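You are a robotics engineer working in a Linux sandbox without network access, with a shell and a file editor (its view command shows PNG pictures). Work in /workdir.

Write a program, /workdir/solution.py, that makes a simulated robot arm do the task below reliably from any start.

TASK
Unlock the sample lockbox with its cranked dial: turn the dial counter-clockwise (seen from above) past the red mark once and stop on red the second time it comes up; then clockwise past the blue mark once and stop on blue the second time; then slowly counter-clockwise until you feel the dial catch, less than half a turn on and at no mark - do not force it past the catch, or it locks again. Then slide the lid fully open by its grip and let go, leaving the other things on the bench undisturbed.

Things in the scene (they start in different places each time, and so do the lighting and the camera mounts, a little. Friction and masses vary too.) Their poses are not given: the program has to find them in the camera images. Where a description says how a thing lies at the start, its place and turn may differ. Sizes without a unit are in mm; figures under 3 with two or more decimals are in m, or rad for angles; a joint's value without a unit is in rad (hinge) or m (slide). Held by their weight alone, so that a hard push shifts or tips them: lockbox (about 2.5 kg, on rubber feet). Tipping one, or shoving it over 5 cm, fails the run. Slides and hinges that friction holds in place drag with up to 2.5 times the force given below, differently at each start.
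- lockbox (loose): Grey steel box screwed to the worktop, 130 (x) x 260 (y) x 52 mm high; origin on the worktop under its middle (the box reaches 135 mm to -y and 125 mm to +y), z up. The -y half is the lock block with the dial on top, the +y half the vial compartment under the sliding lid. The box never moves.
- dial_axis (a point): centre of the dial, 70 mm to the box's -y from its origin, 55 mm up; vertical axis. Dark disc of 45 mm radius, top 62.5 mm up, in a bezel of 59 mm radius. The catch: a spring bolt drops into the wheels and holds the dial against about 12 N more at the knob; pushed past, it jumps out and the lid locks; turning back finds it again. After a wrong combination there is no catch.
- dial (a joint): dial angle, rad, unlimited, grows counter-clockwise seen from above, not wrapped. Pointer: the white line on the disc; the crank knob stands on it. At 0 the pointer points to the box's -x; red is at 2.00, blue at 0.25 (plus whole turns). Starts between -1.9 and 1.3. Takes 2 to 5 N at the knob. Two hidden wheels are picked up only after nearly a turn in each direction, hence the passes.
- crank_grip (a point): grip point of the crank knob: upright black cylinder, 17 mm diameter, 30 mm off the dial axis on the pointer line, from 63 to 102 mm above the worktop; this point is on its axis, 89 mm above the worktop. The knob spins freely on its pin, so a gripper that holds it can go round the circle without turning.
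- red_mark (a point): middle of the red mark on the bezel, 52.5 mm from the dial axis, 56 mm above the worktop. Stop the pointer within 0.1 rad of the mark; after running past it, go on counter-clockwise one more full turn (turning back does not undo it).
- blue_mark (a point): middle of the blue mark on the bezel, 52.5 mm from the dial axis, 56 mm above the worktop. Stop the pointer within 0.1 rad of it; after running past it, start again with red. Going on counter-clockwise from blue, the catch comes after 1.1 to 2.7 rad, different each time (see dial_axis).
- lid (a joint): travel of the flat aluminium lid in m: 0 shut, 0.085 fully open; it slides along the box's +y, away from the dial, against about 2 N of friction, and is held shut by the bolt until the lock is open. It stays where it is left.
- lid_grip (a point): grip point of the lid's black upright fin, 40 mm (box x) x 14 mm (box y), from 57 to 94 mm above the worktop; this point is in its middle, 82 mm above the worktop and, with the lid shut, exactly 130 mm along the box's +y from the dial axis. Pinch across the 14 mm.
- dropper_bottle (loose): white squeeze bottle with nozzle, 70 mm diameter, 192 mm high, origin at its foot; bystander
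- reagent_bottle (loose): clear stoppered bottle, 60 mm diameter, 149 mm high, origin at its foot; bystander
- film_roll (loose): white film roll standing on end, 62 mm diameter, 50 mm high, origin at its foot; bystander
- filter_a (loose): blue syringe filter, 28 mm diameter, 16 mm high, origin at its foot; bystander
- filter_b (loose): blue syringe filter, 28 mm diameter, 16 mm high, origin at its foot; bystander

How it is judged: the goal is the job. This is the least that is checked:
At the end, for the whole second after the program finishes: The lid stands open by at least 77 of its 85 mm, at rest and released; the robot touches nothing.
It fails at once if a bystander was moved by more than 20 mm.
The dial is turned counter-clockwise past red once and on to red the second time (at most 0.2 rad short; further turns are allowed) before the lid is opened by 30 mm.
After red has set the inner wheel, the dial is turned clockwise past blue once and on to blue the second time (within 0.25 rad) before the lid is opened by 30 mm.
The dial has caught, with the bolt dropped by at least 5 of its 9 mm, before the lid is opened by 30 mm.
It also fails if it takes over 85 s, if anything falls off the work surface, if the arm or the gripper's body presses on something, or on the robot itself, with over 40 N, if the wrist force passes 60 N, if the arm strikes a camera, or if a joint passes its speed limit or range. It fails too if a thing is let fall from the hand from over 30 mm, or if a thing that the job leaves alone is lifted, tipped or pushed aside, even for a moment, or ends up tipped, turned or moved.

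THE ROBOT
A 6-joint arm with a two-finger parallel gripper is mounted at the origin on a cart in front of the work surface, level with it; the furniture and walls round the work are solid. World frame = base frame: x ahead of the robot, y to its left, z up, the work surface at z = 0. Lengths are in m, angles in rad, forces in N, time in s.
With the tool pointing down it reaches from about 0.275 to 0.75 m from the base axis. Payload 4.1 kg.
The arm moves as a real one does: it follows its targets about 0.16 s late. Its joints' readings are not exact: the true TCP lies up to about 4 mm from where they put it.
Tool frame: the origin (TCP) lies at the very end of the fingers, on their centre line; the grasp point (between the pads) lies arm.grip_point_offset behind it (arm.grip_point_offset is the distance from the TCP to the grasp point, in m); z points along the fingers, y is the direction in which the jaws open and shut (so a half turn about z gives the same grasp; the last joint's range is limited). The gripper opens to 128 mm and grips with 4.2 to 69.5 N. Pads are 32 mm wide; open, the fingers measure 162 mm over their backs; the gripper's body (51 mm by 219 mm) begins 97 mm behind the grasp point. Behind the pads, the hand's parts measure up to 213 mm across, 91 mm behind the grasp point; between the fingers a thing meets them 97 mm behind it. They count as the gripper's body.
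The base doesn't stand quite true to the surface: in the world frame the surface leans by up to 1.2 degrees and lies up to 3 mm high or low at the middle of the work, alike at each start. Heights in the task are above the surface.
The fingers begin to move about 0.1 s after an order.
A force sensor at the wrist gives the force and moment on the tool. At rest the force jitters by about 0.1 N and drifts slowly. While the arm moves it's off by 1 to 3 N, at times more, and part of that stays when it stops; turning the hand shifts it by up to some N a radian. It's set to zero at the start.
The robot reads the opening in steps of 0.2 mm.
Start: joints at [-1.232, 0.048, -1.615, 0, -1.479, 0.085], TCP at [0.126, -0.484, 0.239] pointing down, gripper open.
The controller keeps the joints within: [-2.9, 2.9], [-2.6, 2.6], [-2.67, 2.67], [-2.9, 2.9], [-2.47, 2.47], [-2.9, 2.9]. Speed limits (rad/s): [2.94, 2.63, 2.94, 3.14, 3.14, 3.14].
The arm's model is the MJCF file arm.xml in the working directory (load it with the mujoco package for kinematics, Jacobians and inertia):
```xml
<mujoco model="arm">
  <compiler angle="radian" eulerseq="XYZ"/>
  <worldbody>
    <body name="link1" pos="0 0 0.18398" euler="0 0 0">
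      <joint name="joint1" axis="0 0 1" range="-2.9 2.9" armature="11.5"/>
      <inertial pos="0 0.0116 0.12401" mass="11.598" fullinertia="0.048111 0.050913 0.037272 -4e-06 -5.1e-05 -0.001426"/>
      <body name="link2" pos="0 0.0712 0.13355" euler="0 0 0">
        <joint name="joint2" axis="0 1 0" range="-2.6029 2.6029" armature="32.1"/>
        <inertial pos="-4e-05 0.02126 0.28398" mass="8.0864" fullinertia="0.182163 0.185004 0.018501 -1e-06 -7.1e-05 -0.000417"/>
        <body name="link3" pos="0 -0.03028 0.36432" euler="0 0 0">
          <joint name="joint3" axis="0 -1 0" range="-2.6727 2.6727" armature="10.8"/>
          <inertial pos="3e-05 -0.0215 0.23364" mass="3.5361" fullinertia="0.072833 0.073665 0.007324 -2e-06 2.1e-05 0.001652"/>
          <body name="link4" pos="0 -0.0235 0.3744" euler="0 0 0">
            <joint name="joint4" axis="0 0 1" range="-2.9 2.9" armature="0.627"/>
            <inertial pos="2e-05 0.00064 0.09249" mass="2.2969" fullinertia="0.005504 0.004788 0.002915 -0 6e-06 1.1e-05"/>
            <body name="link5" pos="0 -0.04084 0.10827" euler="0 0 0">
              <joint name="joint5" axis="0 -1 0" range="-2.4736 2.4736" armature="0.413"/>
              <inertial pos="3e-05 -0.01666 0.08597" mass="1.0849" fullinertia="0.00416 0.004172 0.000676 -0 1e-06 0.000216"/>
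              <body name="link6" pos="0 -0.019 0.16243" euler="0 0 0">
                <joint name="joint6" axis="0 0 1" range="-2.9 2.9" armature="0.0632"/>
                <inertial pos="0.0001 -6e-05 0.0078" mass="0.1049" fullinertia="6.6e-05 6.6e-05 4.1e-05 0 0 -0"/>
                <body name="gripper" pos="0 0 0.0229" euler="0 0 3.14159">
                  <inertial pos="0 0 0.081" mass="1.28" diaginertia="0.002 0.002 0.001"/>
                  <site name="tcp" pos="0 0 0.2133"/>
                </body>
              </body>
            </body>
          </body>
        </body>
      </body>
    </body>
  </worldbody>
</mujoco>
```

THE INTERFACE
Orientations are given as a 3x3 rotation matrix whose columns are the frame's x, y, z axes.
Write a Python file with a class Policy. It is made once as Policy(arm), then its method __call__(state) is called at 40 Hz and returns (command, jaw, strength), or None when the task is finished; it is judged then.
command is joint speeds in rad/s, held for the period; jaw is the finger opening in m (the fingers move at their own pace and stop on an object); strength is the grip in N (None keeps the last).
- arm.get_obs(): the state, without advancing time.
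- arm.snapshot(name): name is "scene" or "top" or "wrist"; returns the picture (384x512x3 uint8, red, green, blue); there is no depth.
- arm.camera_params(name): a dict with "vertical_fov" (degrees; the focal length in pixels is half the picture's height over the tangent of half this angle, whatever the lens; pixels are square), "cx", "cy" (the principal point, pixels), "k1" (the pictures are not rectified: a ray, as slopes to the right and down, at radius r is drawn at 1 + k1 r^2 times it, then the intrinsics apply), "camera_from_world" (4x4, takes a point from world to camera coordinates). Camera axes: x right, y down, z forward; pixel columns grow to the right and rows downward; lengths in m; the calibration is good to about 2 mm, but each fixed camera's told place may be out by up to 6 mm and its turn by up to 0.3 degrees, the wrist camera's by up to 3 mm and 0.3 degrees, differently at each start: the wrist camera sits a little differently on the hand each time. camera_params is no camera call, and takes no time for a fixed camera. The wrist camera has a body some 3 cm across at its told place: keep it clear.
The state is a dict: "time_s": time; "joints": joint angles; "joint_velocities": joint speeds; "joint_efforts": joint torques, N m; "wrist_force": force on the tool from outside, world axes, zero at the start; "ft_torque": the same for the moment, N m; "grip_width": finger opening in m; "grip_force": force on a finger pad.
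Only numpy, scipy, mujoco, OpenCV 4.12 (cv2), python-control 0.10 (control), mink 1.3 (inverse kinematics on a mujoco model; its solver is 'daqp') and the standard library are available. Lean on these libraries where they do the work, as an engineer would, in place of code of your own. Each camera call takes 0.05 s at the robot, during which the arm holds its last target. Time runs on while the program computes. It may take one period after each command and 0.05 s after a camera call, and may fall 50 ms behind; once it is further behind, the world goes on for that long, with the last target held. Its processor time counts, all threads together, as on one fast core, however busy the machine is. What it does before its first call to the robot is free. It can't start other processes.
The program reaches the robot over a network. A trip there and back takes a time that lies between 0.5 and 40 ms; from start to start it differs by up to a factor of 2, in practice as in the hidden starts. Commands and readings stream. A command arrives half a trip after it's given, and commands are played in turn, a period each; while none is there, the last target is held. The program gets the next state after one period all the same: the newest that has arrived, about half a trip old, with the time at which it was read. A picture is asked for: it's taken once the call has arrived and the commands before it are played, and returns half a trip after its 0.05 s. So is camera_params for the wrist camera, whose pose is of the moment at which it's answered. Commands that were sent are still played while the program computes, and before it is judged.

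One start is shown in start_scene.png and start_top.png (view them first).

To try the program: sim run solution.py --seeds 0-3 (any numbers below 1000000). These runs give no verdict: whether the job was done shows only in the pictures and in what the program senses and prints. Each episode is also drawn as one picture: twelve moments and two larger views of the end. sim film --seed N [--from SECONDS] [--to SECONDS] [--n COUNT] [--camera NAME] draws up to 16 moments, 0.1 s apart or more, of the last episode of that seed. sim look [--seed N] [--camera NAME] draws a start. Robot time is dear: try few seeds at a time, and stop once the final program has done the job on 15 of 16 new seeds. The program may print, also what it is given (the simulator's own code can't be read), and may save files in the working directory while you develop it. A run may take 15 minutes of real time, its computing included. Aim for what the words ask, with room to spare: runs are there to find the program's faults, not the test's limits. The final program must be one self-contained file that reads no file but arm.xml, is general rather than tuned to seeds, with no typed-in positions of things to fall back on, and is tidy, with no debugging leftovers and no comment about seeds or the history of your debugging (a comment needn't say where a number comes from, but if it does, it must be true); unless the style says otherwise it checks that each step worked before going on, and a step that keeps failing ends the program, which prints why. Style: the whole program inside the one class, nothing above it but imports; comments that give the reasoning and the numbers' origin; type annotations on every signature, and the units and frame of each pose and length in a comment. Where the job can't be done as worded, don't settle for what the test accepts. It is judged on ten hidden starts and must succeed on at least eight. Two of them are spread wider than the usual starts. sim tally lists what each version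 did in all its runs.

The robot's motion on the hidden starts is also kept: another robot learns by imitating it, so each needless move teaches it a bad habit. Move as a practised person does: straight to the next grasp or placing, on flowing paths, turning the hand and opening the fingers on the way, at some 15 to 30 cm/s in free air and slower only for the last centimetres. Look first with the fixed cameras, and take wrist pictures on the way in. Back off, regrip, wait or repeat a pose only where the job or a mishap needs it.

View /workdir/start_scene.png

View /workdir/start_top.png

```bash
cd /workdir; ls -la; sim --help; sim run --help; sim look --help; sim film --help; nproc
```

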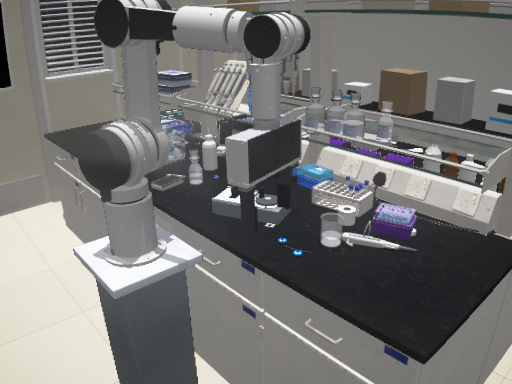

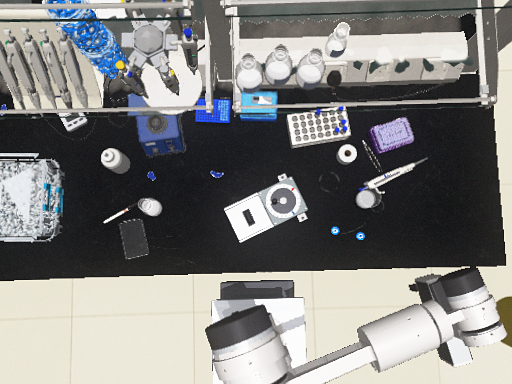

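```text
total 640
drwxr-xr-x  3 agent agent   4096 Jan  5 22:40 .
drwxr-xr-x 23 root  root    4096 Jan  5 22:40 ..
-rw-r--r--  1 agent agent   2093 Jan  1  1970 arm.xml
drwxr-xr-x  2 agent agent   4096 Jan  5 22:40 pics
-rw-r--r--  1 agent agent 289067 Jan  1  1970 start_scene.png
-rw-r--r--  1 agent agent 346554 Jan  1  1970 start_top.png
usage: sim [-h] {run,look,film,tally} ...

positional arguments:
  {run,look,film,tally}

options:
  -h, --help            show this help message and exit
usage: sim run [-h] [--seeds SEEDS] [--film] program

positional arguments:
  program

options:
  -h, --help     show this help message and exit
  --seeds SEEDS
  --film
usage: sim look [-h] [--seed SEED] [--camera CAMERA]

options:
  -h, --help       show this help message and exit
  --seed SEED
  --camera CAMERA
usage: sim film [-h] [--seed SEED] [--from START] [--to STOP] [--n N]
                [--camera CAMERA]

options:
  -h, --help       show this help message and exit
  --seed SEED
  --from START
  --to STOP
  --n N
  --camera CAMERA
4
```

```bash
cd /workdir; mkdir -p dev; cat > dev/p0.py <<'E'
import numpy as np, cv2, pickle, time, os
class Policy:
    def __init__(s, arm):
        s.arm=arm
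    def __call__(s, st):
        a=s.arm
        d={'st':st}
        for n in ['top','scene','wrist']:
            d[n]=(a.snapshot(n),a.camera_params(n))
        k=len([f for f in os.listdir('dev') if f.startswith('start')])
        pickle.dump(d,open(f'dev/start{k}.pkl','wb'))
        np.set_printoptions(precision=4,suppress=True)
        print(st, a.grip_point_offset, [x for x in dir(a) if x[0]!='_'])
        for n in ['top','scene','wrist']: print(n,d[n][1], np.linalg.inv(d[n][1]['camera_from_world']))
        print(a.get_obs())
        return None
E
sim run dev/p0.py --seeds 0; for s in 1 2 3; do sim look --seed $s --camera top; done; sim look --seed 1 --camera wrist; ls pics dev
```

```text
seed 0: ran (1.61 s)
  peaks (forces smoothed over 0.04 s; joint_speed as a share of its limit): {'wrist_N': 0.02, 'joint_speed': 0.0}
  printed:
    {'time_s': 0.0, 'joints': array([-1.2321,  0.0482, -1.6156,  0.0001, -1.4789,  0.0849]), 'joint_velocities': array([ 0.0008, -0.0007, -0.0016, -0.0008, -0.0024, -0.0002]), 'joint_efforts': array([ -0.07  , -37.4813,  30.1528,  -1.4196,  -0.032 ,   0.0068]), 'wrist_force': array([0., 0., 0.]), 'ft_torque': array([-0.    , -0.0007,  0.0004]), 'grip_force': 0.0, 'grip_width': 0.128384} 0.0115 ['IKError', 'camera_params', 'get_obs', 'grip_point_offset', 'snapshot']
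    top {'vertical_fov': 42.393705384974425, 'cx': 257.84537583252074, 'cy': 196.29387551093706, 'k1': 0.06225200695511752, 'camera_from_world': array([[ 0.0026, -0.9999,  0.0118,  0.0136],
           [-0.9923, -0.004 , -0.1237,  0.4987],
           [ 0.1237, -0.0114, -0.9923,  1.6636],
           [ 0.    ,  0.    ,  0.    ,  1.    ]])} [[ 0.0026 -0.9923  0.1237  0.289 ]
     [-0.9999 -0.004  -0.0114  0.0346]
     [ 0.0118 -0.1237 -0.9923  1.7122]
     [ 0.      0.      0.      1.    ]]
    scene {'vertical_fov': 47.851651899112596, 'cx': 252.40593706731428, 'cy': 188.63036809297645, 'k1': -0.15999880839183, 'camera_from_world': array([[ 0.758 , -0.652 , -0.0161, -0.3637],
           [-0.251 , -0.2688, -0.9299,  0.1904],
           [ 0.602 ,  0.709 , -0.3674,  1.3369],
           [ 0.    ,  0.    ,  0.    ,  1.    ]])} [[ 0.758  -0.251   0.602  -0.4813]
     [-0.652  -0.2688  0.709  -1.1338]
     [-0.0161 -0.9299 -0.3674  0.6624]
     [ 0.      0.      0.      1.    ]]
    wrist {'vertical_fov': 66.7304644781901, 'cx': 253.28089062391203, 'cy': 193.43337156674252, 'k1': 0.005687172588164972, 'camera_from_world': array([[-0.9681, -0.2506, -0.0003,  0.016 ],
           [-0.2429,  0.9383,  0.2463,  0.4511],
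           [-0.0615,  0.2385, -0.9692,  0.5601],
           [ 0.    ,  0.    ,  0.    ,  1.    ]])} [[-0.9681 -0.2429 -0.0615  0.1595]
     [-0.2506  0.9383  0.2385 -0.5528]
     [-0.0003  0.2463 -0.9692  0.4318]
     [ 0.      0.      0.      1.    ]]
    {'time_s': 0.2917, 'joints': array([-1.2321,  0.0482, -1.6156,  0.0001, -1.4789,  0.0849]), 'joint_velocities': array([ 0.0025,  0.0002, -0.0015, -0.0006,  0.    ,  0.0001]), 'joint_efforts': array([ -0.0899, -37.524 ,  30.142 ,  -1.4168,  -0.0363,   0.0162]), 'wrist_force': array([ 0.0762, -0.1513, -0.0761]), 'ft_torque': array([ 0.0001, -0.0023, -0.0015]), 'grip_force': 0.0, 'grip_width': 0.128384}
1 run
picture: /workdir/pics/look_1.png
picture: /workdir/pics/look_2.png
picture: /workdir/pics/look_3.png
picture: /workdir/pics/look_4.png
dev:
p0.py
start0.pkl

pics:
look_1.png
look_2.png
look_3.png
look_4.png
```

```bash
cd /workdir; for s in 4 5 6 7 8 9 10 11 12; do sim look --seed $s --camera top; done; python -c "
import cv2,numpy as np
ims=[cv2.imread(f'pics/look_{i}.png') for i in [1,2,3,5,6,7,8,9,10,11,12,13]]
print(ims[0].shape)
cv2.imwrite('dev/m.png',np.vstack([np.hstack(ims[i*3:i*3+3]) for i in range(4)]))
a=cv2.imread('start_top.png')[150:260,210:330]
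cv2.imwrite('dev/z.png',cv2.resize(a,None,fx=8,fy=8,interpolation=cv2.INTER_CUBIC))
"
```

View /workdir/dev/m.png

View /workdir/dev/z.png

View /workdir/pics/look_4.png

```text
picture: /workdir/pics/look_5.png
picture: /workdir/pics/look_6.png
picture: /workdir/pics/look_7.png
picture: /workdir/pics/look_8.png
picture: /workdir/pics/look_9.png
picture: /workdir/pics/look_10.png
picture: /workdir/pics/look_11.png
picture: /workdir/pics/look_12.png
picture: /workdir/pics/look_13.png
(384, 512, 3)
```

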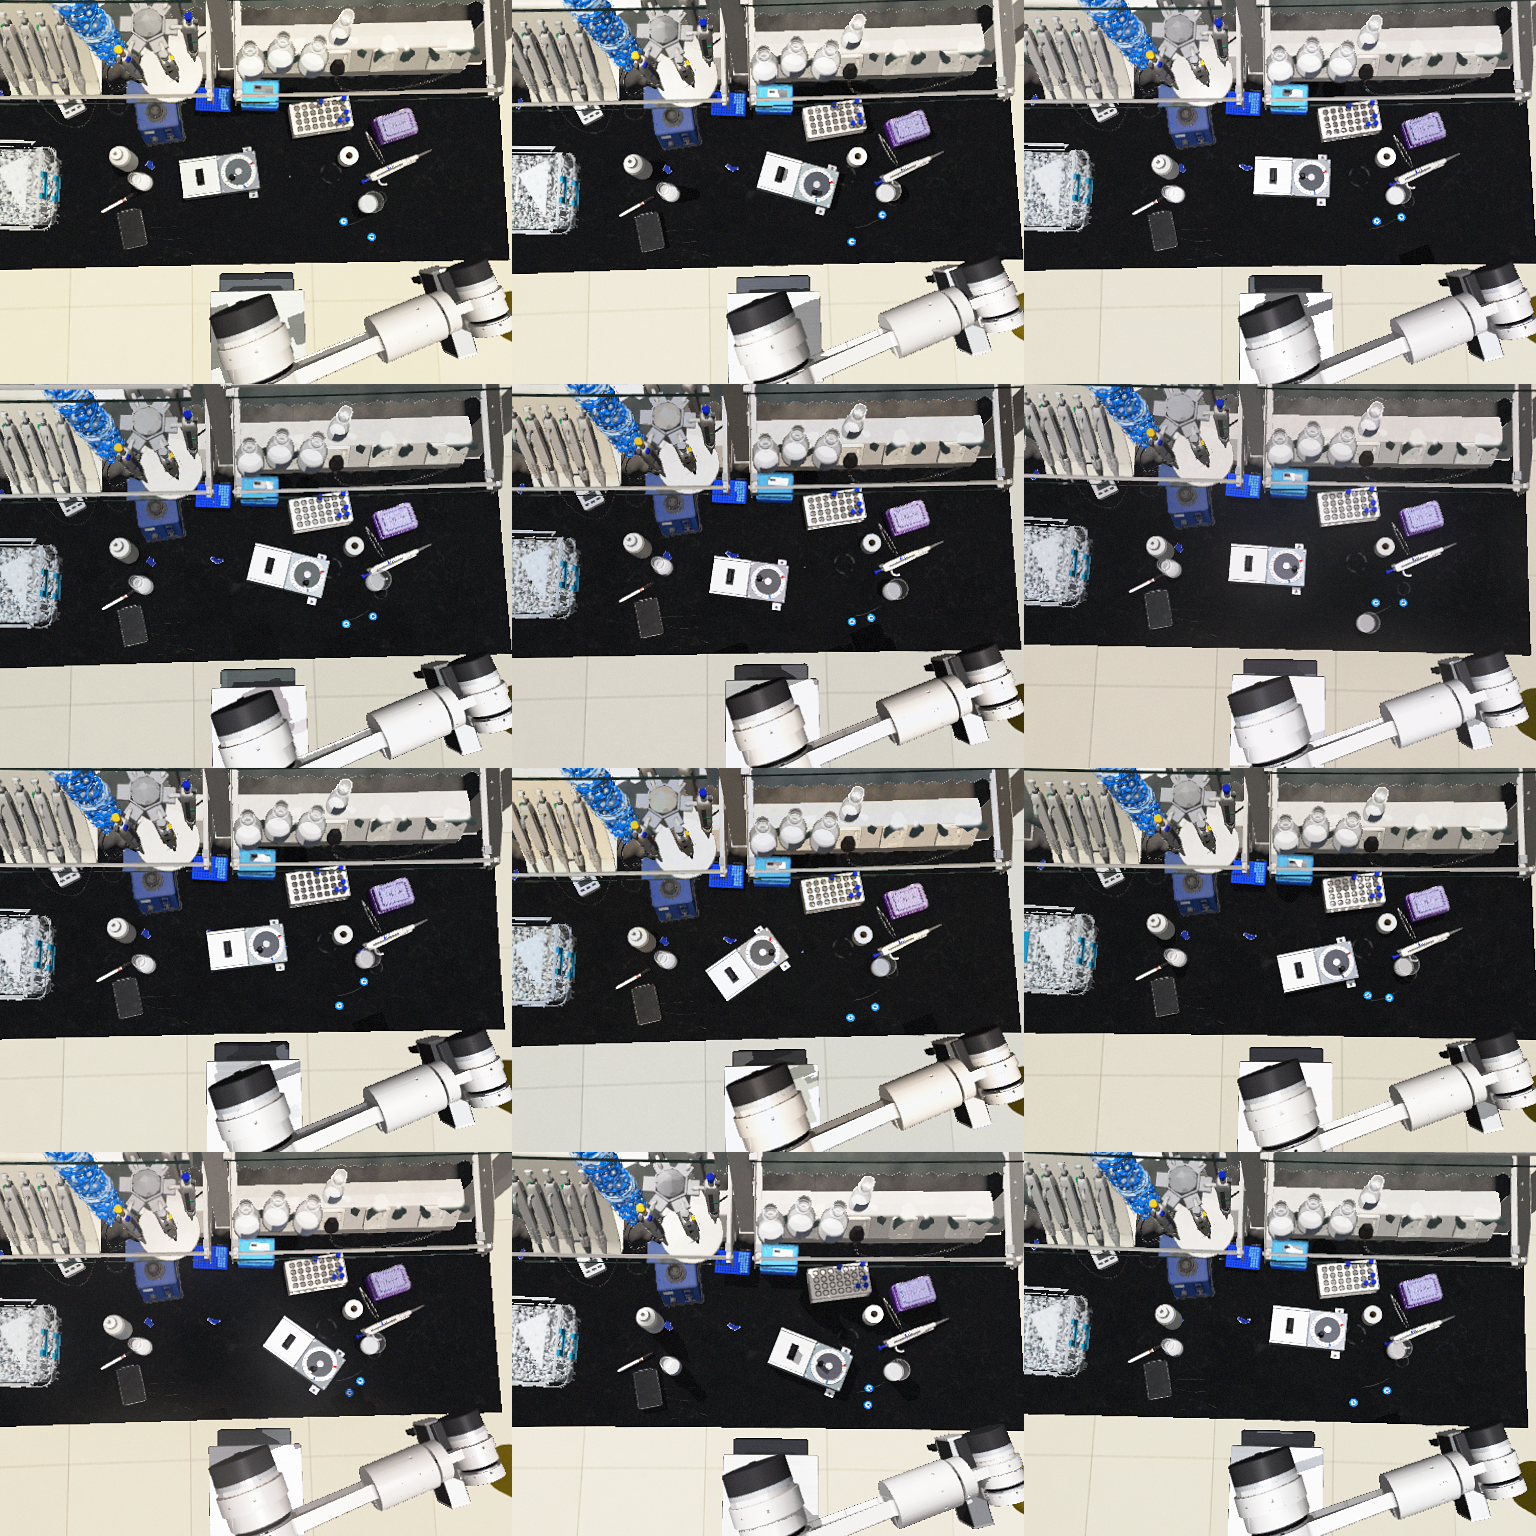

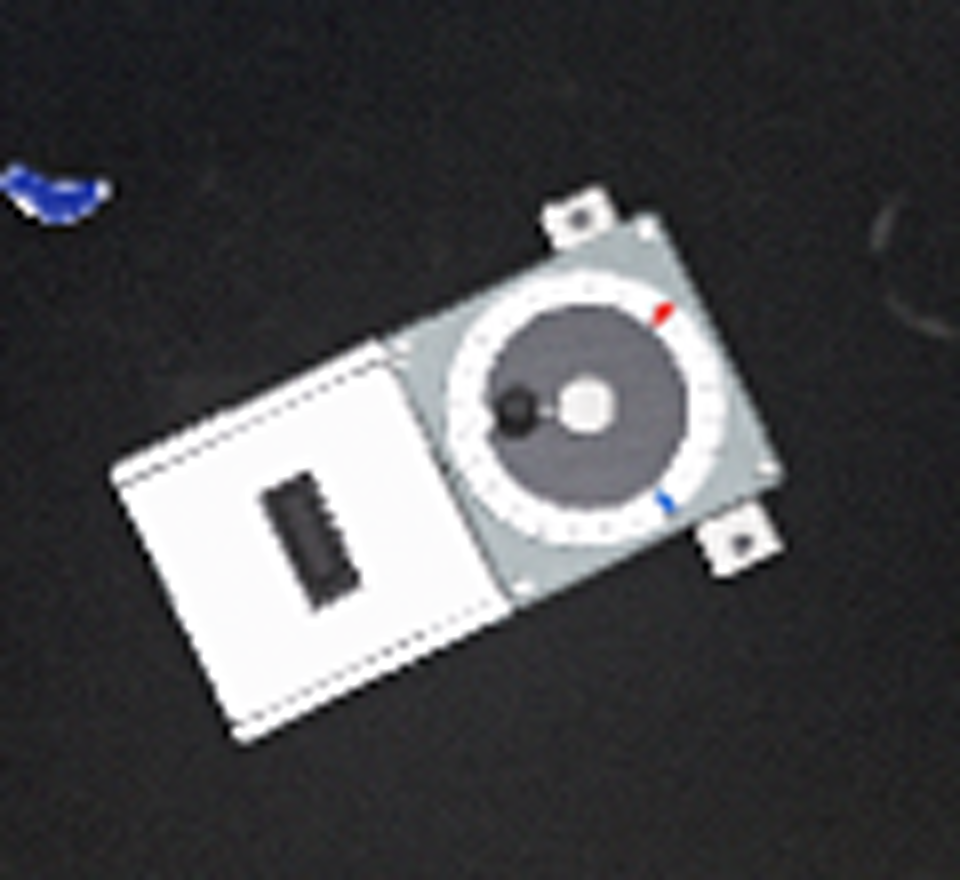

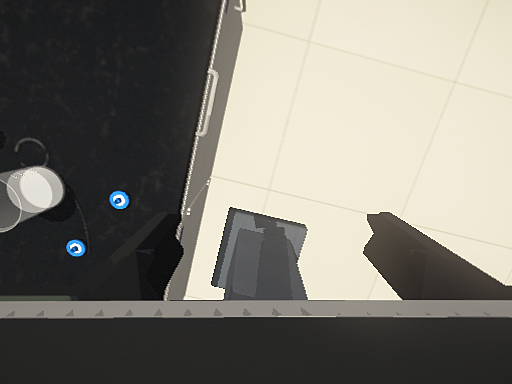

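```bash
cd /workdir; mkdir -p dev/top; time (for s in $(seq 13 60); do f=$(sim look --seed $s --camera top | awk '{print $2}'); mv $f dev/top/$s.png; done); i=1; for k in 1 2 3 5 6 7 8 9 10 11 12 13; do cp pics/look_$k.png dev/top/$i.png; i=$((i+1)); done; cp start_top.png dev/top/0.png
python -c "
import cv2,numpy as np
ims=[cv2.imread(f'dev/top/{i}.png')[100:270,90:410] for i in range(13,61)]
cv2.imwrite('dev/m.png',np.vstack([np.hstack(ims[i*6:i*6+6]) for i in range(8)]))
import mujoco,pickle
d0=pickle.load(open('dev/start0.pkl','rb'))
m=mujoco.MjModel.from_xml_path('arm.xml');d=mujoco.MjData(m);d.qpos[:]=d0['st']['joints'];mujoco.mj_forward(m,d)
T=np.eye(4);T[:3,:3]=d.site_xmat[0].reshape(3,3);T[:3,3]=d.site_xpos[0]
np.set_printoptions(precision=4,suppress=True)
print(T, np.linalg.inv(d0['wrist'][1]['camera_from_world']@T))
"
```

View /workdir/dev/m.png

```text
[[ 0.2511 -0.968  -0.0003  0.1254]
 [-0.968  -0.2511  0.0011 -0.4835]
 [-0.0011  0.     -1.      0.238 ]
 [ 0.      0.      0.      1.    ]] [[-0.0005 -0.9695 -0.2452  0.0755]
 [ 1.     -0.0004 -0.0004 -0.0156]
 [ 0.0003 -0.2452  0.9695 -0.1939]
 [ 0.      0.      0.      1.    ]]

real	3m7.282s
user	0m1.532s
sys	0m0.500s
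```

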